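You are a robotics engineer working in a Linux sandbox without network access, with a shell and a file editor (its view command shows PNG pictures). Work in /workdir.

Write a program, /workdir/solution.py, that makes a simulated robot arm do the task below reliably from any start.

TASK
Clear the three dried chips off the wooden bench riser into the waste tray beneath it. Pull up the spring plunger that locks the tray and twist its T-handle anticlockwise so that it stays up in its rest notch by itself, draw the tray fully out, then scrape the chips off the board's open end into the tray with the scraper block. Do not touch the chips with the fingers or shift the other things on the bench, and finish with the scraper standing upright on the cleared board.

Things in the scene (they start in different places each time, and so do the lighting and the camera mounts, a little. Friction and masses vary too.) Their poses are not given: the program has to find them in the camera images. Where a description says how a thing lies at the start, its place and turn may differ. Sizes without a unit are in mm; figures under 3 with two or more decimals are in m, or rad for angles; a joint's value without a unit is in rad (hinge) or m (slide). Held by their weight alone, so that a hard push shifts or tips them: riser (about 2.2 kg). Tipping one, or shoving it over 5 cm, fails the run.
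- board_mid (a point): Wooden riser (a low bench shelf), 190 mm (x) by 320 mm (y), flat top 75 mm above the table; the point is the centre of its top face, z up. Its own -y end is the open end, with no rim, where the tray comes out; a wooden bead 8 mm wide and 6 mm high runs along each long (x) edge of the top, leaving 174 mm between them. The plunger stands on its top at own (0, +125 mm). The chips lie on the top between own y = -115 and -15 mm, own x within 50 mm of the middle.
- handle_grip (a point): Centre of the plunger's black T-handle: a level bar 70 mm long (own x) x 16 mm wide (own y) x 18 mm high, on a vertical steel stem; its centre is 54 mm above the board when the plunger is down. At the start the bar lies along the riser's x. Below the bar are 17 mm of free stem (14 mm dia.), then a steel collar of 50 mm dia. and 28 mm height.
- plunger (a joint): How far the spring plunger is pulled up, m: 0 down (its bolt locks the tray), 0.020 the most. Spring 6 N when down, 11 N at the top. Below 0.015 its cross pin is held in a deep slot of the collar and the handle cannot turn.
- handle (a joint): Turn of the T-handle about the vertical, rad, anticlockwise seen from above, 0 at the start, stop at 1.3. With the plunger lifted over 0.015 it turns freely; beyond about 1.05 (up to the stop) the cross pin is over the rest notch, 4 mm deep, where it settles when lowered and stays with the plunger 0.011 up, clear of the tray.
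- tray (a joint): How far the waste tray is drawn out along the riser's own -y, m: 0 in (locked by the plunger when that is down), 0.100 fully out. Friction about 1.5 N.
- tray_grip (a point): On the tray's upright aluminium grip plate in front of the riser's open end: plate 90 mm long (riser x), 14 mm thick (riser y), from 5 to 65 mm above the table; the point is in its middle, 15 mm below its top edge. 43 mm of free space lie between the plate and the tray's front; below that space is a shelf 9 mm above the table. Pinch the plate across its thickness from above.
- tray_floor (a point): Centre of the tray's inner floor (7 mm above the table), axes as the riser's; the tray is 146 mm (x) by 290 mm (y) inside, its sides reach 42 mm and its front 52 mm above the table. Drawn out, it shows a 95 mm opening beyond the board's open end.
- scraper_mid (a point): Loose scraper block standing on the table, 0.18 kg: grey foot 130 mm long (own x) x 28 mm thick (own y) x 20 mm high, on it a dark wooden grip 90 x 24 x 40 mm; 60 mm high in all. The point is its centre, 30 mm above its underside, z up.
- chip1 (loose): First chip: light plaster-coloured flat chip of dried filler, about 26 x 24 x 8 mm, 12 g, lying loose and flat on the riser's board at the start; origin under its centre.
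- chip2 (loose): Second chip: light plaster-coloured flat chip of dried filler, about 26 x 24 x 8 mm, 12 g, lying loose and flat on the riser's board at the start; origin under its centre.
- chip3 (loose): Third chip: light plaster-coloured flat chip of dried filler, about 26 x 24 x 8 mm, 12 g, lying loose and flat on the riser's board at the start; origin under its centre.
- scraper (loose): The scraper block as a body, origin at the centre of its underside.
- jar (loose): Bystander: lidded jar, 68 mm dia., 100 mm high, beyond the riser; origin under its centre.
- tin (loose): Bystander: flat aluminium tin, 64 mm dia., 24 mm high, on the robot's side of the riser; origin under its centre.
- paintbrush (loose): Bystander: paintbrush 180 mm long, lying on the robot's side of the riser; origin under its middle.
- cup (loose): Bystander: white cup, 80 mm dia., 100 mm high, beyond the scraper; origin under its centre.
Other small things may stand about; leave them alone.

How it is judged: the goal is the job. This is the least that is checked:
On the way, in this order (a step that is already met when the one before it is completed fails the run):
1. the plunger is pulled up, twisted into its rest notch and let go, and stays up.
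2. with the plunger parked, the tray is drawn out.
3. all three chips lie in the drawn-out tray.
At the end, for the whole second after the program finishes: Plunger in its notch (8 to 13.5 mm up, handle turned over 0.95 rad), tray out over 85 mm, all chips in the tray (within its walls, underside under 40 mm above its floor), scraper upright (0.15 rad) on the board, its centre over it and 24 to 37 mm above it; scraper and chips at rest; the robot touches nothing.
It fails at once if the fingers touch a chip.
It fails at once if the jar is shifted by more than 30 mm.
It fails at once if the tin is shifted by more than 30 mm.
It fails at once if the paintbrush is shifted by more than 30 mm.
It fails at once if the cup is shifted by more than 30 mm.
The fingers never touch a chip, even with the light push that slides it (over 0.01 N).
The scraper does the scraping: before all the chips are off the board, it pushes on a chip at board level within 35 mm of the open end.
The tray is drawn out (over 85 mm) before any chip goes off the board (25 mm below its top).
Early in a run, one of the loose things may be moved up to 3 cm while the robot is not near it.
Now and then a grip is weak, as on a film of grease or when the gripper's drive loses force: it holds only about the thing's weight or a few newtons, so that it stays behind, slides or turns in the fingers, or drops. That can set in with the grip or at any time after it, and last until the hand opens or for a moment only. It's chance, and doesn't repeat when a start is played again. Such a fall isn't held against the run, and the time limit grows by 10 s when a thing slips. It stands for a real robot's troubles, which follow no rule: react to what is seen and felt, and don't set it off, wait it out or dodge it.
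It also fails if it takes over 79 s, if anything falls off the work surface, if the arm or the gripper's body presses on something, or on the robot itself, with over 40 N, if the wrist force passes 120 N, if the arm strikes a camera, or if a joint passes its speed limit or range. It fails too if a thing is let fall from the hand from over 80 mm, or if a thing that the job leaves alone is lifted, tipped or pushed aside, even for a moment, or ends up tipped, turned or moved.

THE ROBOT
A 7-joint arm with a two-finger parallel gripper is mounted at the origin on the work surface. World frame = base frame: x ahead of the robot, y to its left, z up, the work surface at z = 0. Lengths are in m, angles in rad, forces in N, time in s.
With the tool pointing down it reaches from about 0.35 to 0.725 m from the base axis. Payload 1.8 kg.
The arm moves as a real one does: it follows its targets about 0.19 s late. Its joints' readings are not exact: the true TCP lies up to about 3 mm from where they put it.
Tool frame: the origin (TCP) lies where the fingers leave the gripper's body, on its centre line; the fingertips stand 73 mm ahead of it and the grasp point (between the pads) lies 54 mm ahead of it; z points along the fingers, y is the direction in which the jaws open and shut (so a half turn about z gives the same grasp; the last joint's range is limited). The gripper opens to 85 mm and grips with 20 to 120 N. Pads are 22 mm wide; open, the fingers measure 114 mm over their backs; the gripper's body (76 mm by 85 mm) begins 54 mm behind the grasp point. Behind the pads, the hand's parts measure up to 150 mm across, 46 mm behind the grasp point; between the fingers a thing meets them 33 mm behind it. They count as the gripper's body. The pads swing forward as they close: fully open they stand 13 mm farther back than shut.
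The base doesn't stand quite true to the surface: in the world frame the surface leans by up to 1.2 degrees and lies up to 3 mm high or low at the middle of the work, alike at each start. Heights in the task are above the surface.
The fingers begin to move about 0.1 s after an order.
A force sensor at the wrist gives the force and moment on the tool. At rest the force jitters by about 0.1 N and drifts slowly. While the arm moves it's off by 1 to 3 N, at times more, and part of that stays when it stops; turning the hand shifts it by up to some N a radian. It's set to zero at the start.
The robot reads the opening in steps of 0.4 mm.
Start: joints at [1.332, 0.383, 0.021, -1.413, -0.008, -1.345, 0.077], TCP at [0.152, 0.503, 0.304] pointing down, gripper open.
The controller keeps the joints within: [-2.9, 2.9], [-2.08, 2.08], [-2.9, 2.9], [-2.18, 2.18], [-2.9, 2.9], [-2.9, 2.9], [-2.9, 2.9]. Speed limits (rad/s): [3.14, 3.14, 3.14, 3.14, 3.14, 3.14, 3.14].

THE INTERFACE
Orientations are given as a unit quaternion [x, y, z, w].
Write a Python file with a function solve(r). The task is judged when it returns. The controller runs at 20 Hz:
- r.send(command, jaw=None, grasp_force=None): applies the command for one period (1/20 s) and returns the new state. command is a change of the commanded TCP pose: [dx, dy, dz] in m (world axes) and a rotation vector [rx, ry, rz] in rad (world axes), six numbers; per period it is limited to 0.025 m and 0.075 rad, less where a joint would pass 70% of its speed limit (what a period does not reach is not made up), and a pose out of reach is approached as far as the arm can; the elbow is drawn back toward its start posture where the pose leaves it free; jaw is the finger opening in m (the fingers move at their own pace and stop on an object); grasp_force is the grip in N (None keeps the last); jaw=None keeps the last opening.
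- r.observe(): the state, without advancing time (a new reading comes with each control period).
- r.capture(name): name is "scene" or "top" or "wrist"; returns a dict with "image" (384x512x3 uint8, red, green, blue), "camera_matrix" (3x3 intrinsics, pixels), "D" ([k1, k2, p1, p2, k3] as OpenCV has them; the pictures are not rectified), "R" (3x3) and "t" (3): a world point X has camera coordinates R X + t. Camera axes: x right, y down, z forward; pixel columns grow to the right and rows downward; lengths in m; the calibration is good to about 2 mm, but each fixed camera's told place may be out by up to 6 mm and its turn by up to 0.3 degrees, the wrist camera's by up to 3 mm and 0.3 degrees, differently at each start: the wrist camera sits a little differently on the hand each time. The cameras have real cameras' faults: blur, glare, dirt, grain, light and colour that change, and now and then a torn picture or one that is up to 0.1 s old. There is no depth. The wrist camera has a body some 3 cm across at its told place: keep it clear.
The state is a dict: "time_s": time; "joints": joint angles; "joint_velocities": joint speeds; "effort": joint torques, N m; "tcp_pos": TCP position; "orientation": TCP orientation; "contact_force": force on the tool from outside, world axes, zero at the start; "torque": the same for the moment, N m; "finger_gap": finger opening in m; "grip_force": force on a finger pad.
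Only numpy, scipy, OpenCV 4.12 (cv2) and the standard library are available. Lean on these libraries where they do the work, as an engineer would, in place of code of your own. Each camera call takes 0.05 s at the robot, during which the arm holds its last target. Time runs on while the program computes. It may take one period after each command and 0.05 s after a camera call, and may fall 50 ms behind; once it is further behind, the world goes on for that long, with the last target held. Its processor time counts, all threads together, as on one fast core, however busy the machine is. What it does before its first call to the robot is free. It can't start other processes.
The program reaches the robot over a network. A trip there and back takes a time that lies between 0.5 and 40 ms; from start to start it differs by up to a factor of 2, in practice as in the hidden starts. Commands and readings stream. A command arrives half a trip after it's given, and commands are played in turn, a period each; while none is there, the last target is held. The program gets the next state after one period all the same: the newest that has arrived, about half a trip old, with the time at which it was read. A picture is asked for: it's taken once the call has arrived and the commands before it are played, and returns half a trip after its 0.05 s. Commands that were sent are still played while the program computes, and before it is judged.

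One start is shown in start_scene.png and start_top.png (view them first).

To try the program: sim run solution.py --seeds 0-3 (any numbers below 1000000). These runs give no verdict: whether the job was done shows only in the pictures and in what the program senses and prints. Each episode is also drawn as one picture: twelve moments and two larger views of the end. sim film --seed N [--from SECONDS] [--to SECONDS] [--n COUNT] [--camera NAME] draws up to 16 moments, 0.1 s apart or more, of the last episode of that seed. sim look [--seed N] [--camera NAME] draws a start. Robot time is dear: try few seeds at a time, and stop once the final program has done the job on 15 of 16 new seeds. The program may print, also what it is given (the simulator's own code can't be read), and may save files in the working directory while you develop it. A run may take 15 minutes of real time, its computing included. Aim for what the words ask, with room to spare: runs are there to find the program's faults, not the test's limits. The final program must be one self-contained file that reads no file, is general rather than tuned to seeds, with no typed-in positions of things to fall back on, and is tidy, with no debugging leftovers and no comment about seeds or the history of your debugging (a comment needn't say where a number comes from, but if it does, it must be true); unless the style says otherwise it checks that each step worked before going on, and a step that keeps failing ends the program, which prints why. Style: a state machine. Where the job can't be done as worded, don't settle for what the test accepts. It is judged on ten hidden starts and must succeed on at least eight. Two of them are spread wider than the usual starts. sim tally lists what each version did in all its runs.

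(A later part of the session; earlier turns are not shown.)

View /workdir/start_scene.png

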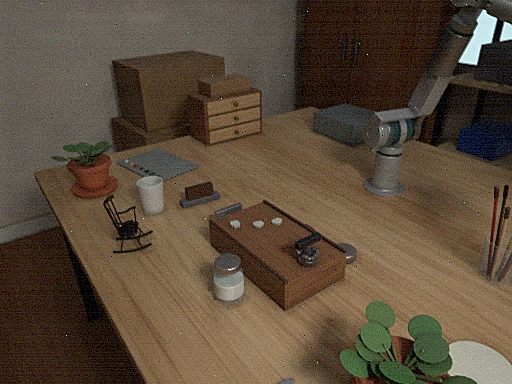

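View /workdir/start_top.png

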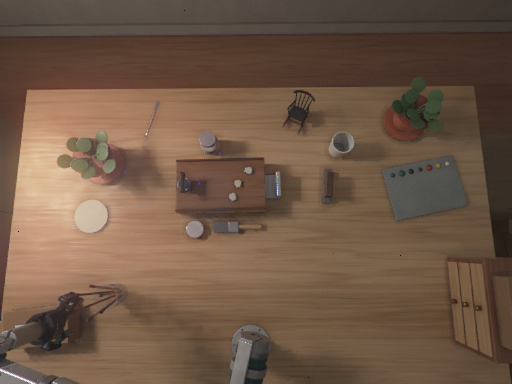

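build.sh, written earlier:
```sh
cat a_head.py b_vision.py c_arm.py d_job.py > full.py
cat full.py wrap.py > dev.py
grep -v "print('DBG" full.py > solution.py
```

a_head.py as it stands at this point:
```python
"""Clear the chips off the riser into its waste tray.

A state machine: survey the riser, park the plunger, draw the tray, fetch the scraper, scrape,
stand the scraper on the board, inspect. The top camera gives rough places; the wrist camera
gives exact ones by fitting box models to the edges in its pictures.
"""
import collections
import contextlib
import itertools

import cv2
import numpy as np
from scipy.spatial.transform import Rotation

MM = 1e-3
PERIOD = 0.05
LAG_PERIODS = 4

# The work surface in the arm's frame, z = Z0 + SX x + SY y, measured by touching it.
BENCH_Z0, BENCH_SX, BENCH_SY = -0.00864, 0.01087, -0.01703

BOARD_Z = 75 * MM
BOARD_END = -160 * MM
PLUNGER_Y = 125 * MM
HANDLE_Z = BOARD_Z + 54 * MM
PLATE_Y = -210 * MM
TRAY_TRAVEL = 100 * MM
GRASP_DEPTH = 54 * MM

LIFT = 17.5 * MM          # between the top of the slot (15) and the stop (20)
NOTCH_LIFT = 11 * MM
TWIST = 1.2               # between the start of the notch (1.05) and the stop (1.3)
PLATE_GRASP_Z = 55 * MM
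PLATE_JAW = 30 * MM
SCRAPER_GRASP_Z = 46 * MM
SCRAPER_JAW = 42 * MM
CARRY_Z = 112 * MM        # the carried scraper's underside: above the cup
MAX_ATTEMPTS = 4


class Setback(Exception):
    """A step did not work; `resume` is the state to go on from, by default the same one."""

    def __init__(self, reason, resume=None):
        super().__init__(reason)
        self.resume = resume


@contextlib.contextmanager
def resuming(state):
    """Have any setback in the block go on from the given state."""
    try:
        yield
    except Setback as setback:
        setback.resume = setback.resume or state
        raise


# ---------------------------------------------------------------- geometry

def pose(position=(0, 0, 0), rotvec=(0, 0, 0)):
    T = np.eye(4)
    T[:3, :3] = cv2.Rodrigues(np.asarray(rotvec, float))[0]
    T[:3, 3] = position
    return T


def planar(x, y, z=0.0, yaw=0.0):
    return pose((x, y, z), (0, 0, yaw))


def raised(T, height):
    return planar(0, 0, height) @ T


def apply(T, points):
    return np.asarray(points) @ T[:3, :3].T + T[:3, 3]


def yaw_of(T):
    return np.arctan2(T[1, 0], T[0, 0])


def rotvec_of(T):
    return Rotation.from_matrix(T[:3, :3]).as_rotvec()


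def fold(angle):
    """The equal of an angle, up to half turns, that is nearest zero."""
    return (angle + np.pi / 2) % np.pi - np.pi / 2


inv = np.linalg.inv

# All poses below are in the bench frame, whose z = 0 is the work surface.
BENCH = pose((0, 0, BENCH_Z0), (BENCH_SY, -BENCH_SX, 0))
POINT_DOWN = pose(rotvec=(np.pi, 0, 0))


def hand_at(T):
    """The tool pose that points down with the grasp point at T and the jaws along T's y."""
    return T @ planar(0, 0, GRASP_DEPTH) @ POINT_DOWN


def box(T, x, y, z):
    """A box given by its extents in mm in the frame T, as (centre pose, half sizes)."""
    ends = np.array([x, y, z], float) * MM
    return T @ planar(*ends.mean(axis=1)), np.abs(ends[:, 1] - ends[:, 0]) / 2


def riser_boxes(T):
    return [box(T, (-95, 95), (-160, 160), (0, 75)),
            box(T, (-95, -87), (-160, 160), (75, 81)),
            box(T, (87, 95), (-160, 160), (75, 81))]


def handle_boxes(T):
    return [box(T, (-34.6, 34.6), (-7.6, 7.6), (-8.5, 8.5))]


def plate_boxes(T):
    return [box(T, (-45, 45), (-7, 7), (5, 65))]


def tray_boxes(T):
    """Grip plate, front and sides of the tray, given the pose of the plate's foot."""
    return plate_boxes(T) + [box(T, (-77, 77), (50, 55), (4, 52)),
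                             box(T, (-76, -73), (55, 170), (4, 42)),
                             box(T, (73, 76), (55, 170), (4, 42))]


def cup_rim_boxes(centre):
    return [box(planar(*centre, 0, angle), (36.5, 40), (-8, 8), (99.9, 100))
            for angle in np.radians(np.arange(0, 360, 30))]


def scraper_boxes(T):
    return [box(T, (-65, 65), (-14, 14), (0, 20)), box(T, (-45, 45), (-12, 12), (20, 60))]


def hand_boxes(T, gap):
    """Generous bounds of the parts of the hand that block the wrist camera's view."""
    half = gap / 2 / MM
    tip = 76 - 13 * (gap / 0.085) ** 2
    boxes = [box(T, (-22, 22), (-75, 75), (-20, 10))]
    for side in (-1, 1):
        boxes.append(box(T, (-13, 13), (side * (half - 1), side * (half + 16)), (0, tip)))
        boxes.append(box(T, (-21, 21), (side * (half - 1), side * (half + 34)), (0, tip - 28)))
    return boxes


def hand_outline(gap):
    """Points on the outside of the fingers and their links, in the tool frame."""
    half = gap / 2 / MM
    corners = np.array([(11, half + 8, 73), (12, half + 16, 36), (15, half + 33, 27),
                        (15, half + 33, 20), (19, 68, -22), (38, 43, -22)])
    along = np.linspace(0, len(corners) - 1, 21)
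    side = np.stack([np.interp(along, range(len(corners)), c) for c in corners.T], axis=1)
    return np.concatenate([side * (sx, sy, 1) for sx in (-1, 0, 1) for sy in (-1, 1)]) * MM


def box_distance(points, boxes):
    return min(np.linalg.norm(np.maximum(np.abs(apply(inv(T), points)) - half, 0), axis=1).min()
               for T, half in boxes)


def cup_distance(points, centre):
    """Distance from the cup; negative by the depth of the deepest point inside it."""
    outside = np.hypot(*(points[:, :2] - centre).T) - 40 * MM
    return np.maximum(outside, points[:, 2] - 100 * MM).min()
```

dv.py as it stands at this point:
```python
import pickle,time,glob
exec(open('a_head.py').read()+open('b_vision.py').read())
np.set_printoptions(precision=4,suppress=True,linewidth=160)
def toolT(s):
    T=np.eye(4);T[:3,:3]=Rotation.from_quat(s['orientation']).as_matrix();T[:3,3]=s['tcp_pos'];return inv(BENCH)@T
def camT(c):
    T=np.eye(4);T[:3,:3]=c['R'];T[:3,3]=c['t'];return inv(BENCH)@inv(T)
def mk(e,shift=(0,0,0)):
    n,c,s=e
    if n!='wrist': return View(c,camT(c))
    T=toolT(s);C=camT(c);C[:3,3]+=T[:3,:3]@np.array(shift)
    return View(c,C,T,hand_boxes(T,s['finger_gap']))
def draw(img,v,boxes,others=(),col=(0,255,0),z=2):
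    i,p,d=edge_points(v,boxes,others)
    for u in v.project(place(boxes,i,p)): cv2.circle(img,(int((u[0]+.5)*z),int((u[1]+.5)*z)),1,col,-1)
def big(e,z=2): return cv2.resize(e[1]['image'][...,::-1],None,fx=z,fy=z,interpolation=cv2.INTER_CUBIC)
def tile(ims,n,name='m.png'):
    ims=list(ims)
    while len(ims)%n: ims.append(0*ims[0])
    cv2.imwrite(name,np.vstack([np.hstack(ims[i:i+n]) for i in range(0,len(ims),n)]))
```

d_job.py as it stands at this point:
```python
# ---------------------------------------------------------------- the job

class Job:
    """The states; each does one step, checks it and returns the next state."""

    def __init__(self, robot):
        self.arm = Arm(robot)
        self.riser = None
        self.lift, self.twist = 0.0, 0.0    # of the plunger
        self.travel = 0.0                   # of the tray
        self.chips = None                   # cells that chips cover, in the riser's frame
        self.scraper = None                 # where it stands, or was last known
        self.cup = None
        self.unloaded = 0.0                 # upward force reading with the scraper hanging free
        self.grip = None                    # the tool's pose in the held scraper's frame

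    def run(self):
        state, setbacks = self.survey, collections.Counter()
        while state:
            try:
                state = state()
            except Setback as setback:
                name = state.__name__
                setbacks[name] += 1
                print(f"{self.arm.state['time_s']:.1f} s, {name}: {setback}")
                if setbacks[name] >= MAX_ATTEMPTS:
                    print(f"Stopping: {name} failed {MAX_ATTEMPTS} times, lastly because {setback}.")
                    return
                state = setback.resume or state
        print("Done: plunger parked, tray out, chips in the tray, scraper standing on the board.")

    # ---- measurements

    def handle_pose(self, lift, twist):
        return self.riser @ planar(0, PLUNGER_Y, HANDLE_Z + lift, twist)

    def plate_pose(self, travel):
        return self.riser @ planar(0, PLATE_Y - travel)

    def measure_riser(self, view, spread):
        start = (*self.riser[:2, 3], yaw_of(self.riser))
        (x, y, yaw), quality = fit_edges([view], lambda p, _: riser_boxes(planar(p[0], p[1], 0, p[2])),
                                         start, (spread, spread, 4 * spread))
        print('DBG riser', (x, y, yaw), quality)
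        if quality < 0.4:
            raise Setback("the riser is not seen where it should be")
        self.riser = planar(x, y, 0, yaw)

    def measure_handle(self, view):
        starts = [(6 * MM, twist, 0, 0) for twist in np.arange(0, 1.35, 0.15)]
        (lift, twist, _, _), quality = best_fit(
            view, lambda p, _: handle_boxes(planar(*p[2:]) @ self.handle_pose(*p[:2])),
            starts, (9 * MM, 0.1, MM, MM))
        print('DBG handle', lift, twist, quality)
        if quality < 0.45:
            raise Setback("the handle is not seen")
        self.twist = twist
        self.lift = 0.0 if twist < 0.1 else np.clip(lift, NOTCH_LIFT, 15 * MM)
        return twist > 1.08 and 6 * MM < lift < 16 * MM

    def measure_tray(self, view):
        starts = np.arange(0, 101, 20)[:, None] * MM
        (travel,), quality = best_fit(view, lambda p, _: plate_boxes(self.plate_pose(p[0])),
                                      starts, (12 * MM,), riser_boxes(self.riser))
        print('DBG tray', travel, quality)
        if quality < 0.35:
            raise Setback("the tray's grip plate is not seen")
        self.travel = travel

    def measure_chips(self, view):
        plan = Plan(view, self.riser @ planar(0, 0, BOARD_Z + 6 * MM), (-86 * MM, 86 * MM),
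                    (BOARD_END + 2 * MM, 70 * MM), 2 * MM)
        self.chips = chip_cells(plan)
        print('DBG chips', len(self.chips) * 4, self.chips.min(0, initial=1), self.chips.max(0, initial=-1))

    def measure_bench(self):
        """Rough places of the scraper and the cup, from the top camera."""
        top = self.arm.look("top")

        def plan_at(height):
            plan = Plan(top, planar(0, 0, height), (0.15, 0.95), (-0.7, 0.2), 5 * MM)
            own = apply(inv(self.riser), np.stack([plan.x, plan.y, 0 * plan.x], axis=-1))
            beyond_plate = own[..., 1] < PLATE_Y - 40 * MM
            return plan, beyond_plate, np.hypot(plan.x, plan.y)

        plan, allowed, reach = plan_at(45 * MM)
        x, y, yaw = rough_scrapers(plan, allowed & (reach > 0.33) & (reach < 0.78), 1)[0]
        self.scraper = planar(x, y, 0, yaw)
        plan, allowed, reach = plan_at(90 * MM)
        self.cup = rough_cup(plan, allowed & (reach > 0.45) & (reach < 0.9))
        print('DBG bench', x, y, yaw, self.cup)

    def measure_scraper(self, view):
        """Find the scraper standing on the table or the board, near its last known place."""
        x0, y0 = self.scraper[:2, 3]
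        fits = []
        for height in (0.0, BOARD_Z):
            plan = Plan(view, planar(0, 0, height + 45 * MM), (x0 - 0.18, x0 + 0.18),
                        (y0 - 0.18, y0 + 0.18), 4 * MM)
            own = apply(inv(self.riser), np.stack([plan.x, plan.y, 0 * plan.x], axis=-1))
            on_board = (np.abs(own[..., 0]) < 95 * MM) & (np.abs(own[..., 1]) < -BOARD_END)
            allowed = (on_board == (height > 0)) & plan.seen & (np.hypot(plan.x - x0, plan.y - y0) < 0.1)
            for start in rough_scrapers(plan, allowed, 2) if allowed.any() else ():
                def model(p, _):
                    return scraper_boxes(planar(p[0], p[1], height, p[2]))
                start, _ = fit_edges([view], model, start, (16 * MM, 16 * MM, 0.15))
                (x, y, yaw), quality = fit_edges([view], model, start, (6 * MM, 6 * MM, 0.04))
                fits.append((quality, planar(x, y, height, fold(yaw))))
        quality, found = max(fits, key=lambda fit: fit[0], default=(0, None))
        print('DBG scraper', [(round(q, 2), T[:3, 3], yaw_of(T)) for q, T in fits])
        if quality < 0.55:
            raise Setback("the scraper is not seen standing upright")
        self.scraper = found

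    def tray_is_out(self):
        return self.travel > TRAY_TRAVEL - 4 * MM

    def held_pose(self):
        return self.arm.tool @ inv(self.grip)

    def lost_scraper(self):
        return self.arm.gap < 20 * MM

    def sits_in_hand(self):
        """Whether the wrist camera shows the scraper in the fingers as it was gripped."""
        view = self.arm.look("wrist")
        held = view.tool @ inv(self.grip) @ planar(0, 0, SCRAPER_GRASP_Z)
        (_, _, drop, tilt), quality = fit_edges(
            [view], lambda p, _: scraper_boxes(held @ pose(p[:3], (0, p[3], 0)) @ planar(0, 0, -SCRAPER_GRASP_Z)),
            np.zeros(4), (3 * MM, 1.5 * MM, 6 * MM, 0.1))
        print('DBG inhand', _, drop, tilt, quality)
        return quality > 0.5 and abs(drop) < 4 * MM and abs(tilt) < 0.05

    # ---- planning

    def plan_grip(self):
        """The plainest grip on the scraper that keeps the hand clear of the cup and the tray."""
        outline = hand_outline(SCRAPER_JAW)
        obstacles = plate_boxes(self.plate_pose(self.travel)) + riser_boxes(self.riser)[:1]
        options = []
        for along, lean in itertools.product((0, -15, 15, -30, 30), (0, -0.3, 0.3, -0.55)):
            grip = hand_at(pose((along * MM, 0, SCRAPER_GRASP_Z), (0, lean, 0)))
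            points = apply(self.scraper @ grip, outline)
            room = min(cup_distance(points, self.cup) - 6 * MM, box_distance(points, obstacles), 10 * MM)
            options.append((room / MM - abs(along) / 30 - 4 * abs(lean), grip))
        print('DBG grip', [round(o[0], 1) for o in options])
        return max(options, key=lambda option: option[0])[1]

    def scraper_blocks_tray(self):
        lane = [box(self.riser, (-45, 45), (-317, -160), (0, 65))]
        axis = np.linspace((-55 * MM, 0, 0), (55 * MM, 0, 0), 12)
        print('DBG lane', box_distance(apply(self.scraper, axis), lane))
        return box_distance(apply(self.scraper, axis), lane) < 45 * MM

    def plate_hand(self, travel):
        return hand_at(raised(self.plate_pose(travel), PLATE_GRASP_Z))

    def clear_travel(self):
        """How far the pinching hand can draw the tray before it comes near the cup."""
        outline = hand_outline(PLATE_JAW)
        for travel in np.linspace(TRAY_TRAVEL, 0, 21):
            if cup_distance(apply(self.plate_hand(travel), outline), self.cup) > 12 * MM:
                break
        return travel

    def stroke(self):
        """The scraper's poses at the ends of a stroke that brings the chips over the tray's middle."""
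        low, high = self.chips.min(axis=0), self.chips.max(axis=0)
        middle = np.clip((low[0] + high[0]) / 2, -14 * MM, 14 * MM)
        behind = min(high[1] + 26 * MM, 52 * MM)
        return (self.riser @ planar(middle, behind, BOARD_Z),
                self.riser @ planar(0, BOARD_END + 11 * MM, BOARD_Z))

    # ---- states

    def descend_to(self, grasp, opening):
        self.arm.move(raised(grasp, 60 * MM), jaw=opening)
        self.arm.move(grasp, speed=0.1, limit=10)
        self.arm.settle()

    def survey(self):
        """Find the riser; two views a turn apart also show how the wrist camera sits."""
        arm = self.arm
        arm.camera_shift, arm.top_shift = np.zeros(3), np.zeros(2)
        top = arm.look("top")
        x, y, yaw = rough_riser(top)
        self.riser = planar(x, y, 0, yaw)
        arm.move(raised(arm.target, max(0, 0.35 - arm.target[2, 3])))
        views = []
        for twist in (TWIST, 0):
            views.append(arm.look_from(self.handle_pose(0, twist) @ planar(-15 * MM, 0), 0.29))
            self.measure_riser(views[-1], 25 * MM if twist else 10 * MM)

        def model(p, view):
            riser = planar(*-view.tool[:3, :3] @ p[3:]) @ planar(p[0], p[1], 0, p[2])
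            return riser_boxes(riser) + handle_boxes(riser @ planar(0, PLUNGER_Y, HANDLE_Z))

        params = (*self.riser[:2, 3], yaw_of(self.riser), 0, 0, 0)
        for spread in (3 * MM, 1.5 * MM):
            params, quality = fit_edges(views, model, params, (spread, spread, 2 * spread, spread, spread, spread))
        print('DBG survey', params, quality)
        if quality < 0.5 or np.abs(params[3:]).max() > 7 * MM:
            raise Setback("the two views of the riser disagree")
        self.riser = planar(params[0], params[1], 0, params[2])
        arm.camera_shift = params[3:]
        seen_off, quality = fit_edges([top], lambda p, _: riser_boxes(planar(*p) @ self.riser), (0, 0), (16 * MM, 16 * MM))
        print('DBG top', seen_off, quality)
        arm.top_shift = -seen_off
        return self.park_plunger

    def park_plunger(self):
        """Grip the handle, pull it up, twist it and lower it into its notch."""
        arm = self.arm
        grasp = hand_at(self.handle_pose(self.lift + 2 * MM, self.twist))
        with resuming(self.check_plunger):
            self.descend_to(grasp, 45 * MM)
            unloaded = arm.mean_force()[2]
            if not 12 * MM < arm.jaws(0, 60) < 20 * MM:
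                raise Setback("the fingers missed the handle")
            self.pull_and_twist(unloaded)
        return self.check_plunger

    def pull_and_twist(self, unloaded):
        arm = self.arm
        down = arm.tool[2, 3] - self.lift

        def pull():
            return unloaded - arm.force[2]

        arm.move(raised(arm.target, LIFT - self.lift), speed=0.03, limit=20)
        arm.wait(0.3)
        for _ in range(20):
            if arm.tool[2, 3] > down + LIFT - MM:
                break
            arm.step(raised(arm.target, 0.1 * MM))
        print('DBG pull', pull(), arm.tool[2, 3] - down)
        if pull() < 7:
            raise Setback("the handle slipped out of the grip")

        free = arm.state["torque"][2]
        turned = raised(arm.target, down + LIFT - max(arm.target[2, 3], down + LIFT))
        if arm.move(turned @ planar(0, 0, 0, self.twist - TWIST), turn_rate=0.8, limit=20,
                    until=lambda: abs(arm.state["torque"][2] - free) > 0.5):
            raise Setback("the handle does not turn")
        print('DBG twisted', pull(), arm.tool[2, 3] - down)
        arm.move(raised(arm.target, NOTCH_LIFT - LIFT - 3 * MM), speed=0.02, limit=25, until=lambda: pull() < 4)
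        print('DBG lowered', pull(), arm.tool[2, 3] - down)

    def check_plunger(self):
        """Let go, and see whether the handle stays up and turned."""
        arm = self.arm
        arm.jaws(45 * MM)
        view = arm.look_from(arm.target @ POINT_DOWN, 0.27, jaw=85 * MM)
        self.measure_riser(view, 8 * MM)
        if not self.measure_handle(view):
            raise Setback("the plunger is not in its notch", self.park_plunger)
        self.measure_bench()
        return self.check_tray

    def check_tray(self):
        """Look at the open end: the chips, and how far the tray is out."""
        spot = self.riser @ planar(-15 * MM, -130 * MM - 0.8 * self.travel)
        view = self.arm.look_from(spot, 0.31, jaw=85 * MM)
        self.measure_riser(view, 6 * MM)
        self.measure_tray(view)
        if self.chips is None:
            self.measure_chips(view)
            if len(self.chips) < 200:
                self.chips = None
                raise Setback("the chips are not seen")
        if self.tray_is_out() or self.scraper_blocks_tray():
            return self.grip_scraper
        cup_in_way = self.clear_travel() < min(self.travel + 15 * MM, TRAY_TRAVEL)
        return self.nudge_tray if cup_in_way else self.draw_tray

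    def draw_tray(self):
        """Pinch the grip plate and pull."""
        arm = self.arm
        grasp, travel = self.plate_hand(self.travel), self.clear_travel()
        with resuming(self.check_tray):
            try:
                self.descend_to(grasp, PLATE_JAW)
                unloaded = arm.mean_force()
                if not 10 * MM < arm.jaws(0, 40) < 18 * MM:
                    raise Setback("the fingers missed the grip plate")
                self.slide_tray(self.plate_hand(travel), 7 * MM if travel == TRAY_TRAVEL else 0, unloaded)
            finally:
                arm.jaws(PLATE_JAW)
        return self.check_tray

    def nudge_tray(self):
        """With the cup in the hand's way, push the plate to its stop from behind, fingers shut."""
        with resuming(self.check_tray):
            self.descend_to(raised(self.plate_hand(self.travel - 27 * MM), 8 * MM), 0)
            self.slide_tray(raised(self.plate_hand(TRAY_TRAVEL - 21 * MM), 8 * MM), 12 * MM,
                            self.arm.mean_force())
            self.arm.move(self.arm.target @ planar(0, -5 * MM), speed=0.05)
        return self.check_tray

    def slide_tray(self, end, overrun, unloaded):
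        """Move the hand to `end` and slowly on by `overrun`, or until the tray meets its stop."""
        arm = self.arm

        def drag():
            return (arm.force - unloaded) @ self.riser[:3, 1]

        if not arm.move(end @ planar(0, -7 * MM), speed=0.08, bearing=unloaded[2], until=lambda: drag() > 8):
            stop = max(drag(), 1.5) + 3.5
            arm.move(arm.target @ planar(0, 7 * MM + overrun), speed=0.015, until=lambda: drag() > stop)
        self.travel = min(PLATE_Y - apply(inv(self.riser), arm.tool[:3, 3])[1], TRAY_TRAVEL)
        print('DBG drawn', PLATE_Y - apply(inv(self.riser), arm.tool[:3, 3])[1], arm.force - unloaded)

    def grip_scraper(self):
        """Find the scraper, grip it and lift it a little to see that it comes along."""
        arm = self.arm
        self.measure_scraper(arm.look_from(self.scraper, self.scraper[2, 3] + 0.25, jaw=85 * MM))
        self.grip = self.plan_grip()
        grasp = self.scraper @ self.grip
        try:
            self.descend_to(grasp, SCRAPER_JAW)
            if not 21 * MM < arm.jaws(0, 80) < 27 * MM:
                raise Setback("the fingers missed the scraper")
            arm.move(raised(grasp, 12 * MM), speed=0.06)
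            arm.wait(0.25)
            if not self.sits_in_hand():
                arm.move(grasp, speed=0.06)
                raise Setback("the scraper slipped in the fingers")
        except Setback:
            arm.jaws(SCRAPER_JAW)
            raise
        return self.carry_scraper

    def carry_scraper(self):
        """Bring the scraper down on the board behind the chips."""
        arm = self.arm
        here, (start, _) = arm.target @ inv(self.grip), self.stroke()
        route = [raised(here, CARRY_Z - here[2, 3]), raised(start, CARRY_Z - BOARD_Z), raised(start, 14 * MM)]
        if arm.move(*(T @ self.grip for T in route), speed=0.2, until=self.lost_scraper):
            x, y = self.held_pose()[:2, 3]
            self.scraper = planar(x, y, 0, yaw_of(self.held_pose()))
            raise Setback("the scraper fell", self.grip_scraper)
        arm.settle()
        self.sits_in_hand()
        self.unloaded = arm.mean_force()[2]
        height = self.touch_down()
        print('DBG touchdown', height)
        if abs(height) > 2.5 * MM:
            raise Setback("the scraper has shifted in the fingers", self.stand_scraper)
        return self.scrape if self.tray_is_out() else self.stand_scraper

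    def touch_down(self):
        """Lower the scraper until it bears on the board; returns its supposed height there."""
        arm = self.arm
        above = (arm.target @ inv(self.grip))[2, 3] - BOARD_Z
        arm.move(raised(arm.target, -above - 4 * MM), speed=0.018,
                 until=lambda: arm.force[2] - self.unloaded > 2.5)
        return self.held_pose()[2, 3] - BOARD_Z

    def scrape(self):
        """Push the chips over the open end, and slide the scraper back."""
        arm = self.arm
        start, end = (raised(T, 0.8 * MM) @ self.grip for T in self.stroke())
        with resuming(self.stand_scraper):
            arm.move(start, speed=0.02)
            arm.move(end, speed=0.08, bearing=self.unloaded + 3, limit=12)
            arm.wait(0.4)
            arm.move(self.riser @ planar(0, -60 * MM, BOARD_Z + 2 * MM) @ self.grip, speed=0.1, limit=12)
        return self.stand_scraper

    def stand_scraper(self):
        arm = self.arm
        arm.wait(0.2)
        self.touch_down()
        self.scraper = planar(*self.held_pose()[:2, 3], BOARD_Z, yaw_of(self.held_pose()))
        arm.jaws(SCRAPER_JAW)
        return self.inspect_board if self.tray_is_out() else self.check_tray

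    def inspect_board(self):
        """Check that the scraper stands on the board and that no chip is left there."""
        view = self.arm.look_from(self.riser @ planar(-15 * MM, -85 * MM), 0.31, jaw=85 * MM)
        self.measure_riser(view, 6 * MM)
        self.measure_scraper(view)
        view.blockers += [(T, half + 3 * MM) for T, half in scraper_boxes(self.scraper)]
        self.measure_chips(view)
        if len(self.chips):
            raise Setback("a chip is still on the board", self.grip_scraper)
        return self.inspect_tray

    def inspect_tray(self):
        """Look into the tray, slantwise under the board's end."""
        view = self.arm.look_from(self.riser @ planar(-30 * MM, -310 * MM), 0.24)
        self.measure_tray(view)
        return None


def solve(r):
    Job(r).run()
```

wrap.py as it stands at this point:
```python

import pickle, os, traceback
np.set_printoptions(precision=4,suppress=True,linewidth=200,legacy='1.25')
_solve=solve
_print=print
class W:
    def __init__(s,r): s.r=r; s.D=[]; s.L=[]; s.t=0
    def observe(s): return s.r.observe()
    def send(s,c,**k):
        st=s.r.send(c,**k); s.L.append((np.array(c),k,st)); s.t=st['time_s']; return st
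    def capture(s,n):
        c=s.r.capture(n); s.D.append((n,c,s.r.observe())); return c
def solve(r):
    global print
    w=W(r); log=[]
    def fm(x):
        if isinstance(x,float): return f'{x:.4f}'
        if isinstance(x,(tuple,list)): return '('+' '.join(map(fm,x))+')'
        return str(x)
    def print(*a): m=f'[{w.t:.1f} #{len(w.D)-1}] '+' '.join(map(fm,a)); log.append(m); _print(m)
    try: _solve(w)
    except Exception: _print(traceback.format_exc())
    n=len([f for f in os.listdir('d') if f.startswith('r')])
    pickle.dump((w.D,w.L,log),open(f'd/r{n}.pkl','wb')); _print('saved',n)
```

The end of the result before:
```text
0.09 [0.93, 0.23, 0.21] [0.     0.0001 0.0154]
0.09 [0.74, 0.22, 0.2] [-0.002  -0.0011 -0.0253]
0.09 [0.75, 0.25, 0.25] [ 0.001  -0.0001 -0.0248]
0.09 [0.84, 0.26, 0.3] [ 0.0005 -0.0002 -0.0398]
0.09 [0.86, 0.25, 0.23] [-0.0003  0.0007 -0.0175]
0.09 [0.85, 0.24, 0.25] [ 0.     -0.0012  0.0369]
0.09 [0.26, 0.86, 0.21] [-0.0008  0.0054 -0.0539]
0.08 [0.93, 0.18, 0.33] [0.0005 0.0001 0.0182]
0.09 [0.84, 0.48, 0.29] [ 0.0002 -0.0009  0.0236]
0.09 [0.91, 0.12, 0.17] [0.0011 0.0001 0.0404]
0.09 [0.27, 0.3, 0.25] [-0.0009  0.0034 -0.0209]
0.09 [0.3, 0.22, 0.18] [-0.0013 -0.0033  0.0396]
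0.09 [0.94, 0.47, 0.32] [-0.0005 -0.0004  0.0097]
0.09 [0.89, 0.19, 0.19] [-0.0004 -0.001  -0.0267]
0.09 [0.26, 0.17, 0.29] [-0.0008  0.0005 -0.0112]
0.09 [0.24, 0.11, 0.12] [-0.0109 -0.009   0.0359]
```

```bash
cd /workdir; python3 - <<'E'
s=open('a_head.py').read()
s=s.replace("box(T, (-77, 77), (50, 55), (4, 52))","box(T, (-73, 73), (50, 55), (4, 52))").replace("(-76, -73), (55, 170)","(-77, -73), (50, 170)").replace("(73, 76), (55, 170)","(73, 77), (50, 170)")
open('a_head.py','w').write(s)

s=open('b_vision.py').read()
s+='''def count_chips_in_tray(plan):
    """Chips are yellower than the tray's metal; chips that touch are told apart by area."""
    grey = cv2.GaussianBlur(plan.grey, (0, 0), 1.0)
    mask = (plan.seen & (grey < np.median(grey[plan.seen]) - 0.06)).astype(np.uint8)
    mask = cv2.morphologyEx(mask, cv2.MORPH_OPEN, np.ones((4, 4), np.uint8))
    areas = cv2.connectedComponentsWithStats(mask)[2][1:, cv2.CC_STAT_AREA] * (plan.cell / MM) ** 2
    print('DBG areas', areas)
    return int(np.ceil(areas[areas > 90] / 720).sum())


'''
open('b_vision.py','w').write(s)

s=open('d_job.py').read()
s=s.replace("lambda p, _: plate_boxes(self.plate_pose(p[0]))","lambda p, _: tray_boxes(self.plate_pose(p[0]))")
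s=s.replace("return twist > 1.08 and 6 * MM < lift < 16 * MM","return twist > 1.1 and lift > 3 * MM")
a=s.index("    def measure_scraper");b=s.index("    def tray_is_out")
s=s[:a]+'''    def scraper_starts(self, view):
        """Guesses (height, x, y, yaw) at the scraper's pose, the likeliest first."""
        x0, y0, z0 = self.scraper[:3, 3]
        yield z0, x0, y0, yaw_of(self.scraper)
        for height in (z0, BOARD_Z - z0):
            for finder, level, cell in ((grip_outlines, 60 * MM, 2.5 * MM), (rough_scrapers, 45 * MM, 4 * MM)):
                plan = Plan(view, planar(0, 0, height + level), (x0 - 0.19, x0 + 0.19), (y0 - 0.19, y0 + 0.19), cell)
                own = apply(inv(self.riser), np.stack([plan.x, plan.y, 0 * plan.x], axis=-1))
                on_board = (np.abs(own[..., 0]) < 95 * MM) & (np.abs(own[..., 1]) < -BOARD_END)
                near = plan.seen & (np.hypot(plan.x - x0, plan.y - y0) < 0.15)
                for start in finder(plan, near & (on_board == (height > 0)), 3):
                    yield height, *start

    def measure_scraper(self, view):
        """Find the scraper standing on the table or the board, near its last known place."""
        best, found = 0.0, None
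        for height, *start in self.scraper_starts(view):
            def model(p, _):
                return scraper_boxes(planar(p[0], p[1], height, p[2]))
            start, _ = fit_edges([view], model, start, (18 * MM, 14 * MM, 0.15))
            (x, y, yaw), quality = fit_edges([view], model, start, (6 * MM, 6 * MM, 0.04))
            print('DBG scraper', x, y, height, yaw, quality)
            if quality > best:
                best, found = quality, planar(x, y, height, fold(yaw))
            if best > 0.72:
                break
        if best < 0.6:
            raise Setback("the scraper is not seen standing upright")
        self.scraper = found

    def measure_cup(self, view):
        """Sharpen the cup's place if it is close enough to matter."""
        if np.linalg.norm(self.cup - view.tool[:2, 3]) < 0.13:
            centre, quality = fit_edges([view], lambda p, _: cup_rim_boxes(p), self.cup, (15 * MM, 15 * MM))
            print('DBG cup', self.cup, centre, quality)
            if quality > 0.35:
                self.cup = centre

'''+s[b:]
s=s.replace('''        x, y, yaw = rough_scrapers(plan, allowed & (reach > 0.33) & (reach < 0.78), 1)[0]
        self.scraper = planar(x, y, 0, yaw)
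''','''        guesses = rough_scrapers(plan, allowed & (reach > 0.3) & (reach < 0.78), 3)
        self.scraper, *self.other_places = (planar(x, y, 0, yaw) for x, y, yaw in guesses)
''').replace("print('DBG bench', x, y, yaw, self.cup)","print('DBG bench', guesses[0], self.cup)")
s=s.replace("        self.cup = None\n","        self.other_places = []              # where else to look for it\n        self.cup = None\n")
s=s.replace('''        self.measure_scraper(arm.look_from(self.scraper, self.scraper[2, 3] + 0.25, jaw=85 * MM))
        self.grip = self.plan_grip()
''','''        self.grip = self.plan_grip()
''').replace('''    def grip_scraper(self):
        """Find the scraper, grip it''','''    def find_scraper(self):
        view = self.arm.look_from(self.scraper, self.scraper[2, 3] + 0.25, jaw=85 * MM)
        try:
            self.measure_scraper(view)
        except Setback:
            self.scraper, *self.other_places = *self.other_places, self.scraper
            raise
        self.other_places = []
        self.measure_cup(view)
        return self.grip_scraper

    def grip_scraper(self):
        """Grip the scraper''')
s=s.replace("            return self.grip_scraper\n        cup_in","            return self.find_scraper\n        cup_in")
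s=s.replace('"the scraper fell", self.grip_scraper','"the scraper fell", self.find_scraper')
s=s.replace('''        except Setback:
            arm.jaws(SCRAPER_JAW)
            raise
''','''        except Setback as setback:
            arm.jaws(SCRAPER_JAW)
            setback.resume = self.find_scraper
            raise
''')
s=s.replace("(0, -15, 15, -30, 30), (0, -0.3, 0.3, -0.55))","(0, -15, 15, -30, 30), (0, -0.3, 0.3, -0.5, 0.5))")
s=s.replace("            options.append((room / MM - abs(along) / 30 - 4 * abs(lean), grip))","            overreach = max(0, np.hypot(*(self.scraper @ grip)[:2, 3]) - 0.745)\n            options.append(((room - overreach) / MM - abs(along) / 30 - 4 * abs(lean), grip))")
s=s.replace("print('DBG grip', [round(o[0], 1) for o in options])","print('DBG grip', np.argmax([o[0] for o in options]), max(o[0] for o in options))")
s=s.replace("cup_distance(points, self.cup) - 6 * MM","cup_distance(points, self.cup) - 4 * MM")
s=s.replace("obstacles = plate_boxes(","obstacles = tray_boxes(")
# tray
s=s.replace(", bearing=unloaded[2], until",", limit=20, until").replace("7 * MM if travel == TRAY_TRAVEL else 0","6 * MM if travel == TRAY_TRAVEL else 0")
s=s.replace("speed=0.015, until=lambda: drag() > stop","speed=0.015, until=lambda: drag() > stop")
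# plunger
s=s.replace('''        turned = raised(arm.target, down + LIFT - max(arm.target[2, 3], down + LIFT))
        if arm.move(turned @ planar(0, 0, 0, self.twist - TWIST), turn_rate=0.8, limit=20,''','''        # The tool creeps upward while it turns, so it is aimed a little lower.
        level = raised(arm.target, down + LIFT - 1.5 * MM - arm.target[2, 3])
        turn = self.twist - TWIST
        if arm.move(level @ planar(0, 0, 0, turn / 8), level @ planar(0, 0, 0, turn), turn_rate=0.7, limit=20,''')
s=s.replace("NOTCH_LIFT - LIFT - 3 * MM","NOTCH_LIFT - LIFT - 2 * MM")
s=s.replace('''        self.measure_tray(view)
        return None
''','''        self.measure_tray(view)
        if not self.tray_is_out():
            raise Setback("the tray is no longer fully out", self.check_tray)
        view.blockers += tray_boxes(self.plate_pose(self.travel)) + [box(self.riser, (-95, 95), (-163, 0), (60, 81))]
        count = count_chips_in_tray(Plan(view, raised(self.riser, 12 * MM), (-72 * MM, 72 * MM),
                                         (-253 * MM, -125 * MM), 1.5 * MM))
        if count < 3:
            raise Setback(f"only {count} of the chips are seen in the tray")
        return None
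''')
open('d_job.py','w').write(s)
s=open('wrap.py').read()
s=s.replace("    try: _solve(w)\n","""    try:
        J=Job(w); J.run()
        c0=J.cup
        if any('DBG cup' in l for l in log):
            v=[e for e in w.D if e[0]=='wrist']
            k=int([l for l in log if 'DBG cup' in l][0].split('#')[1].split(']')[0]); s0=w.D[k][2]
            T=inv(BENCH)@pose(s0['tcp_pos'],Rotation.from_quat(s0['orientation']).as_rotvec())
            v=J.arm.look_from(T@POINT_DOWN,T[2,3]); print('cup after',c0,*fit_edges([v],lambda p,_:cup_rim_boxes(p),c0,(.015,.015)))
""")
open('wrap.py','w').write(s)
E
sh build.sh; sim run dev.py --seeds 6; sim run dev.py --seeds 21-22; sim run dev.py --seeds 8-9
```

```text
seed 6: ran (55.86 s, 0.8 s of it while the program computed)
  peaks (forces smoothed over 0.04 s; joint_speed as a share of its limit): {'wrist_N': 11.98, 'joint_speed': 0.66}
  printed:
    [2.7 #1] DBG riser (0.5251 0.2269 -0.0506) 0.6222
    [4.4 #2] DBG riser (0.5233 0.2280 -0.0523) 0.7522
    [4.4 #2] DBG survey [ 0.5253  0.2286 -0.0521  0.0011 -0.0009  0.0022] 0.7152
    [4.4 #2] DBG top [-0.0013 -0.005 ] 0.7709
    [9.0 #2] DBG pull 11.5450 0.0167
    [11.2 #2] DBG twisted 11.9640 0.0188
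    [12.0 #2] DBG lowered 5.6780 0.0108
    [13.6 #3] DBG riser (0.5257 0.2302 -0.0500) 0.7391
    [13.6 #3] DBG handle 0.0097 1.2093 0.6869
    [13.6 #4] DBG bench (0.6250 -0.2700 0.1745) [ 0.63 -0.34]
    [15.6 #5] DBG riser (0.5237 0.2316 -0.0488) 0.8435
    [15.6 #5] DBG tray -0.0001 0.6528
    [15.6 #5] DBG chips 1468 [-0.056 -0.106] [ 0.052 -0.014]
    [15.6 #5] DBG lane 0.1925
    [21.2 #5] DBG drawn 0.1017 [-0.9588  1.6055 10.3024]
    [23.2 #6] DBG riser (0.5232 0.2314 -0.0513) 0.7566
    [23.2 #6] DBG tray 0.0996 0.6888
    [24.9 #7] DBG scraper 0.6319 -0.2738 0.0000 0.2479 0.8578
    [24.9 #7] DBG cup [ 0.63 -0.34] [ 0.6334 -0.347 ] 0.3469
    [24.9 #7] DBG grip 24 -1.6014
    [28.9 #8] DBG inhand 0.0017 -0.0071 0.1026 0.7982
    [29.7 #8] 29.7 s, grip_scraper: the scraper slipped in the fingers
    [32.6 #9] DBG scraper 0.6302 -0.2685 0.0000 0.3052 0.7525
    [32.6 #9] DBG cup [ 0.63 -0.34] [ 0.633  -0.3479] 0.4281
    [32.6 #9] DBG grip 24 7.0000
    [36.5 #10] DBG inhand 0.0014 -0.0038 0.0571 0.7864
    [37.3 #10] 37.3 s, grip_scraper: the scraper slipped in the fingers
    [39.9 #11] DBG scraper 0.6291 -0.2676 0.0000 0.3227 0.8448
    [39.9 #11] DBG cup [ 0.633  -0.3479] [ 0.6336 -0.3479] 0.4799
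    [39.9 #11] DBG grip 24 7.0000
    [43.8 #12] DBG inhand 0.0015 -0.0028 0.0749 0.8081
    [44.6 #12] 44.6 s, grip_scraper: the scraper slipped in the fingers
    [47.2 #13] DBG scraper 0.6277 -0.2671 0.0000 0.3369 0.7371
    [47.2 #13] DBG cup [ 0.6336 -0.3479] [ 0.6334 -0.3479] 0.4593
    [47.2 #13] DBG grip 24 7.0000
    [51.1 #14] DBG inhand -0.0011 0.0002 0.0543 0.8214
    [52.0 #14] 52.0 s, grip_scraper: the scraper slipped in the fingers
    [52.0 #14] Stopping: grip_scraper failed 4 times, lastly because the scraper slipped in the fingers.
    [54.5 #15] cup after [ 0.6334 -0.3479] [ 0.6324 -0.3475] 0.3833
    saved 5
seed 6 drawn, picture: /workdir/pics/film_14_6.png
1 run
seed 21: ran (58.11 s, 2.08 s of it while the program computed)
  peaks (forces smoothed over 0.04 s; joint_speed as a share of its limit): {'wrist_N': 11.84, 'joint_speed': 0.38}
  printed:
    [3.7 #1] DBG riser (0.5338 0.0462 -0.1964) 0.5866
    [5.5 #2] DBG riser (0.5333 0.0459 -0.1961) 0.9217
    [5.5 #2] DBG survey [ 0.5335  0.0463 -0.1966 -0.0001 -0.0004  0.0009] 0.7220
    [5.5 #2] DBG top [0.0038 0.0029] 0.9570
    [9.2 #2] DBG pull 11.9401 0.0173
    [11.4 #2] DBG twisted 11.9279 0.0178
    [12.4 #2] DBG lowered -3.9192 0.0104
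    [14.0 #3] DBG riser (0.5341 0.0464 -0.1980) 0.6667
    [14.0 #3] DBG handle 0.0076 1.2146 0.7677
    [14.0 #4] DBG bench (0.6050 -0.3000 -0.1745) [ 0.69 -0.39]
    [16.0 #5] DBG riser (0.5331 0.0479 -0.1975) 0.9660
    [16.0 #5] DBG tray -0.0002 0.6319
    [16.0 #5] DBG chips 1388 [-0.05  -0.102] [ 0.054 -0.038]
    [16.0 #5] DBG lane 0.0404
    [17.5 #6] DBG scraper 0.6094 -0.3039 0.0000 -0.1787 0.8362
    [17.5 #6] DBG cup [ 0.69 -0.39] [ 0.6933 -0.3918] 0.4317
    [17.5 #6] DBG grip 0 10.0000
    [20.3 #7] DBG inhand 0.0008 0.0003 0.0094 0.7731
    [23.6 #8] DBG inhand 0.0005 0.0019 0.0115 0.8067
    [25.1 #8] DBG touchdown -0.0001
    [28.6 #9] DBG riser (0.5330 0.0478 -0.1976) 0.9463
    [28.6 #9] DBG tray -0.0003 0.6250
    [28.6 #9] DBG lane 0.1483
    [34.2 #9] DBG drawn 0.1008 [-0.8369  2.0104  8.1243]
    [36.3 #10] DBG riser (0.5327 0.0477 -0.1988) 0.8053
    [36.3 #10] DBG tray 0.0989 0.7647
    [37.6 #11] DBG scraper 0.5321 0.0366 0.0750 -0.1937 0.7284
    [37.6 #11] DBG grip 0 10.0000
    [40.3 #12] DBG inhand 0.0004 0.0011 0.0347 0.7355
    [41.4 #13] DBG inhand 0.0004 0.0018 0.0346 0.7355
    [42.9 #13] DBG touchdown -0.0002
    [49.0 #14] DBG riser (0.5333 0.0477 -0.1988) 0.9827
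    [49.0 #14] DBG scraper 0.5222 -0.0119 0.0750 -0.1968 0.5915
    [49.0 #14] DBG scraper 0.5222 -0.0119 0.0750 -0.1966 0.5915
    [49.0 #14] DBG scraper 0.5295 -0.1223 0.0750 -0.2006 0.2857
    [49.0 #14] DBG scraper 0.4465 0.0303 0.0750 1.2348 0.3198
    [49.0 #14] DBG scraper 0.4314 -0.0002 0.0750 1.3870 0.2848
    [49.0 #14] DBG scraper 0.4545 -0.0118 0.0750 -0.4210 0.2000
    [49.0 #14] DBG scraper 0.5881 -0.0722 0.0750 -1.1625 0.1701
    [49.0 #14] DBG scraper 0.5278 -0.1454 0.0000 -0.1987 0.2843
    [49.0 #14] DBG scraper 0.5076 -0.1606 0.0000 -1.6726 0.1822
    [49.0 #14] DBG scraper 0.6091 -0.0853 0.0000 1.3860 0.3769
    [49.0 #14] DBG scraper 0.4014 0.0692 0.0000 -1.6420 0.3064
    [49.0 #14] DBG scraper 0.6297 -0.0364 0.0000 -0.1893 0.5149
    [49.0 #14] DBG scraper 0.4183 0.0010 0.0000 -0.0729 0.4227
    [49.0 #14] 49.0 s, inspect_board: the scraper is not seen standing upright
    [50.4 #15] DBG riser (0.5333 0.0477 -0.1984) 0.9595
    [50.4 #15] DBG scraper 0.5222 -0.0123 0.0750 -0.1998 0.9027
    [50.4 #15] DBG chips 0 [1. 1.] [-1. -1.]
    [51.8 #16] DBG tray 0.0993 0.4941
    [51.8 #16] DBG areas [1185.75]
    [51.8 #16] 51.9 s, inspect_tray: only 2 of the chips are seen in the tray
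    [52.9 #17] DBG tray 0.0994 0.4988
    [52.9 #17] DBG areas [1417.5]
    [52.9 #17] 53.0 s, inspect_tray: only 2 of the chips are seen in the tray
    [54.0 #18] DBG tray 0.0995 0.5273
    [54.0 #18] DBG areas [1399.5]
    [54.0 #18] 54.1 s, inspect_tray: only 2 of the chips are seen in the tray
    [55.1 #19] DBG tray 0.0994 0.5249
    [55.1 #19] DBG areas [1359.]
    [55.1 #19] 55.2 s, inspect_tray: only 2 of the chips are seen in the tray
    [55.1 #19] Stopping: inspect_tray failed 4 times, lastly because only 2 of the chips are seen in the tray.
    [56.7 #20] cup after [ 0.6933 -0.3918] [ 0.6934 -0.3918] 0.4556
    saved 6
seed 22: ran (59.95 s, 1.03 s of it while the program computed)
  peaks (forces smoothed over 0.04 s; joint_speed as a share of its limit): {'wrist_N': 11.81, 'joint_speed': 0.35}
  printed:
    [3.9 #1] DBG riser (0.5985 0.0073 0.0866) 0.6923
    [5.6 #2] DBG riser (0.5974 0.0085 0.0882) 0.7069
    [5.6 #2] DBG survey [ 0.599   0.0089  0.0885  0.0016 -0.0003 -0.0011] 0.7561
    [5.6 #2] DBG top [-0.0013 -0.0061] 0.7914
    [9.3 #2] DBG pull 11.9651 0.0173
    [11.5 #2] DBG twisted 11.9477 0.0178
    [12.5 #2] DBG lowered -2.8610 0.0104
    [14.1 #3] DBG riser (0.5997 0.0100 0.0876) 0.7736
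    [14.1 #3] DBG handle 0.0098 1.2103 0.7374
    [14.1 #4] DBG bench (0.5200 -0.3350 0.1745) [ 0.69 -0.35]
    [16.2 #5] DBG riser (0.5972 0.0101 0.0850) 0.8367
    [16.2 #5] DBG tray -0.0001 0.5556
    [16.2 #5] DBG chips 1488 [-0.062 -0.106] [ 0.054 -0.05 ]
    [16.2 #5] DBG lane 0.0167
    [17.6 #6] DBG scraper 0.5256 -0.3417 0.0000 0.2051 0.9009
    [17.6 #6] DBG grip 0 10.0000
    [20.4 #7] DBG inhand 0.0005 -0.0003 -0.0080 0.7227
    [23.5 #8] DBG inhand -0.0004 -0.0007 -0.0331 0.6807
    [25.1 #8] DBG touchdown 0.0000
    [28.2 #9] DBG riser (0.5970 0.0100 0.0855) 0.8435
    [28.2 #9] DBG tray 0.0002 0.6389
    [28.2 #9] DBG lane 0.1363
    [33.7 #9] DBG drawn 0.0695 [-1.2314  1.451  -3.433 ]
    [36.1 #10] DBG riser (0.5967 0.0098 0.0874) 0.8676
    [36.1 #10] DBG tray 0.0679 0.6755
    [36.1 #10] DBG lane 0.1364
    [41.3 #10] DBG drawn 0.0823 [-0.7888  4.7636  0.644 ]
    [43.6 #11] DBG riser (0.5969 0.0089 0.0885) 0.6300
    [43.6 #11] DBG tray 0.1001 0.7253
    [44.8 #12] DBG scraper 0.5948 -0.0146 0.0750 0.0931 0.7500
    [44.8 #12] DBG grip 0 10.0000
    [48.2 #13] DBG inhand -0.0001 -0.0005 -0.0234 0.7227
    [49.7 #14] DBG inhand -0.0000 -0.0002 -0.0263 0.6975
    [51.3 #14] DBG touchdown -0.0002
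    [57.1 #15] DBG riser (0.5979 0.0090 0.0890) 0.7759
    [57.1 #15] DBG scraper 0.6026 -0.0512 0.0750 0.0936 0.7243
    [57.1 #15] DBG chips 0 [1. 1.] [-1. -1.]
    [58.5 #16] DBG tray 0.1004 0.5154
    [58.5 #16] DBG areas [256.5  564.75 150.75 495.  ]
    [58.5 #16] Done: plunger parked, tray out, chips in the tray, scraper standing on the board.
    saved 7
seed 21 drawn, picture: /workdir/pics/film_16_21.png
seed 22 drawn, picture: /workdir/pics/film_16_22.png
2 run
seed 8: ran (47.1 s, 1.94 s of it while the program computed)
  peaks (forces smoothed over 0.04 s; joint_speed as a share of its limit): {'wrist_N': 11.97, 'joint_speed': 0.35}
  printed:
    [2.3 #1] DBG riser (0.4473 0.3086 0.1507) 0.7500
    [4.2 #2] DBG riser (0.4461 0.3106 0.1502) 0.9381
    [4.2 #2] DBG survey [0.4486 0.3107 0.1503 0.0023 0.0008 0.0008] 0.7925
    [4.2 #2] DBG top [ 0.0007 -0.0038] 0.7486
    [8.7 #2] DBG pull 11.4673 0.0166
    [10.9 #2] DBG twisted 12.0819 0.0188
    [11.7 #2] DBG lowered 5.0731 0.0108
    [13.2 #3] DBG riser (0.4485 0.3121 0.1475) 0.7195
    [13.2 #3] DBG handle 0.0106 1.2110 0.7576
    [13.2 #4] DBG bench (0.5250 -0.3000 -0.1745) [ 0.645 -0.38 ]
    [15.3 #5] DBG riser (0.4480 0.3127 0.1476) 0.9660
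    [15.3 #5] DBG tray -0.0003 0.7361
    [15.3 #5] DBG chips 1516 [-0.06 -0.1 ] [ 0.054 -0.046]
    [15.3 #5] DBG lane 0.2837
    [20.9 #5] DBG drawn 0.1016 [-0.7551  1.8021  9.839 ]
    [23.0 #6] DBG riser (0.4480 0.3126 0.1459) 0.7053
    [23.0 #6] DBG tray 0.0999 0.6817
    [24.9 #7] DBG scraper 0.5279 -0.3026 0.0000 -0.1527 0.8966
    [24.9 #7] DBG grip 0 10.0000
    [27.7 #8] DBG inhand 0.0008 0.0007 0.0044 0.8739
    [32.6 #9] DBG inhand 0.0002 0.0011 0.0100 0.7899
    [34.2 #9] DBG touchdown -0.0001
    [40.2 #10] DBG riser (0.4479 0.3126 0.1474) 1.0000
    [40.2 #10] DBG scraper 0.4572 0.2532 0.0750 0.1297 0.7135
    [40.2 #10] DBG scraper 0.4570 0.2541 0.0750 0.1537 0.6667
    [40.2 #10] DBG scraper 0.3619 0.2722 0.0750 -1.4224 0.2500
    [40.2 #10] DBG scraper 0.5387 0.2366 0.0750 -1.4239 0.3636
    [40.2 #10] DBG scraper 0.4431 0.2416 0.0750 -0.1255 0.2589
    [40.2 #10] DBG scraper 0.3734 0.2087 0.0750 -1.4322 0.3418
    [40.2 #10] DBG scraper 0.4928 0.2053 0.0750 0.9495 0.1939
    [40.2 #10] DBG scraper 0.3383 0.1743 0.0000 -1.3950 0.3548
    [40.2 #10] DBG scraper 0.5216 0.1312 0.0000 0.1632 0.2538
    [40.2 #10] DBG scraper 0.5384 0.4002 0.0000 -1.4248 0.3527
    [40.2 #10] DBG scraper 0.3289 0.2335 0.0000 -1.4266 0.2394
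    [40.2 #10] DBG scraper 0.3133 0.2791 0.0000 1.4051 0.2278
    [40.2 #10] DBG scraper 0.3604 0.2106 0.0000 -0.9065 0.2166
    [40.2 #10] DBG chips 0 [1. 1.] [-1. -1.]
    [42.2 #11] DBG tray 0.1005 0.6200
    [42.2 #11] DBG areas [63.]
    [42.2 #11] 42.3 s, inspect_tray: only 0 of the chips are seen in the tray
    [43.4 #12] DBG tray 0.1004 0.5558
    [43.4 #12] DBG areas [54.]
    [43.4 #12] 43.4 s, inspect_tray: only 0 of the chips are seen in the tray
    [44.5 #13] DBG tray 0.1004 0.5819
    [44.5 #13] DBG areas [81.]
    [44.5 #13] 44.5 s, inspect_tray: only 0 of the chips are seen in the tray
    [45.6 #14] DBG tray 0.1004 0.6105
    [45.6 #14] DBG areas [110.25]
    [45.6 #14] 45.7 s, inspect_tray: only 1 of the chips are seen in the tray
    [45.6 #14] Stopping: inspect_tray failed 4 times, lastly because only 1 of the chips are seen in the tray.
    saved 8
seed 9: ran (47.68 s, 1.16 s of it while the program computed)
  peaks (forces smoothed over 0.04 s; joint_speed as a share of its limit): {'wrist_N': 11.84, 'joint_speed': 0.35}
  printed:
    [2.8 #1] DBG riser (0.5278 0.1015 0.1447) 0.6294
    [4.6 #2] DBG riser (0.5263 0.1007 0.1467) 0.9027
    [4.6 #2] DBG survey [ 0.5269  0.102   0.1475  0.0004 -0.0013  0.0009] 0.7489
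    [4.6 #2] DBG top [0.014  0.0009] 0.7020
    [9.1 #2] DBG pull 11.7186 0.0167
    [11.3 #2] DBG twisted 11.7655 0.0185
    [12.4 #2] DBG lowered -1.4653 0.0106
    [13.9 #3] DBG riser (0.5268 0.1036 0.1408) 0.6582
    [13.9 #3] DBG handle 0.0080 1.2193 0.7374
    [13.9 #4] DBG bench (0.5750 -0.4200 0.5236) [ 0.68  -0.345]
    [15.9 #5] DBG riser (0.5259 0.1036 0.1442) 0.7748
    [15.9 #5] DBG tray 0.0013 0.6458
    [15.9 #5] DBG chips 1580 [-0.062 -0.082] [ 0.054 -0.028]
    [15.9 #5] DBG lane 0.1878
    [21.5 #5] DBG drawn 0.1039 [-0.711   4.0383 -9.4434]
    [23.6 #6] DBG riser (0.5267 0.1004 0.1459) 0.7344
    [23.6 #6] DBG tray 0.1002 0.7701
    [25.3 #7] DBG scraper 0.5856 -0.4271 0.0000 0.6232 0.8664
    [25.3 #7] DBG cup [ 0.68  -0.345] [ 0.6921 -0.3463] 0.6000
    [25.3 #7] DBG grip 0 10.0000
    [28.0 #8] DBG inhand 0.0002 -0.0004 -0.0072 0.8739
    [32.2 #9] DBG inhand 0.0001 0.0011 0.0063 0.8403
    [33.7 #9] DBG touchdown -0.0001
    [39.9 #10] DBG riser (0.5273 0.1007 0.1464) 0.7816
    [39.9 #10] DBG scraper 0.5347 0.0415 0.0750 0.1510 0.7892
    [39.9 #10] DBG chips 0 [1. 1.] [-1. -1.]
    [41.2 #11] DBG tray 0.1004 0.5392
    [41.2 #11] DBG areas [63.]
    [41.2 #11] 41.3 s, inspect_tray: only 0 of the chips are seen in the tray
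    [42.4 #12] DBG tray 0.1004 0.5321
    [42.4 #12] DBG areas []
    [42.4 #12] 42.4 s, inspect_tray: only 0 of the chips are seen in the tray
    [43.5 #13] DBG tray 0.1005 0.4893
    [43.5 #13] DBG areas []
    [43.5 #13] 43.5 s, inspect_tray: only 0 of the chips are seen in the tray
    [44.6 #14] DBG tray 0.1004 0.5083
    [44.6 #14] DBG areas [45.]
    [44.6 #14] 44.6 s, inspect_tray: only 0 of the chips are seen in the tray
    [44.6 #14] Stopping: inspect_tray failed 4 times, lastly because only 0 of the chips are seen in the tray.
    [46.3 #15] cup after [ 0.6921 -0.3463] [ 0.6922 -0.3462] 0.5104
    saved 9
seed 8 drawn, picture: /workdir/pics/film_18_8.png
seed 9 drawn, picture: /workdir/pics/film_18_9.png
2 run
```

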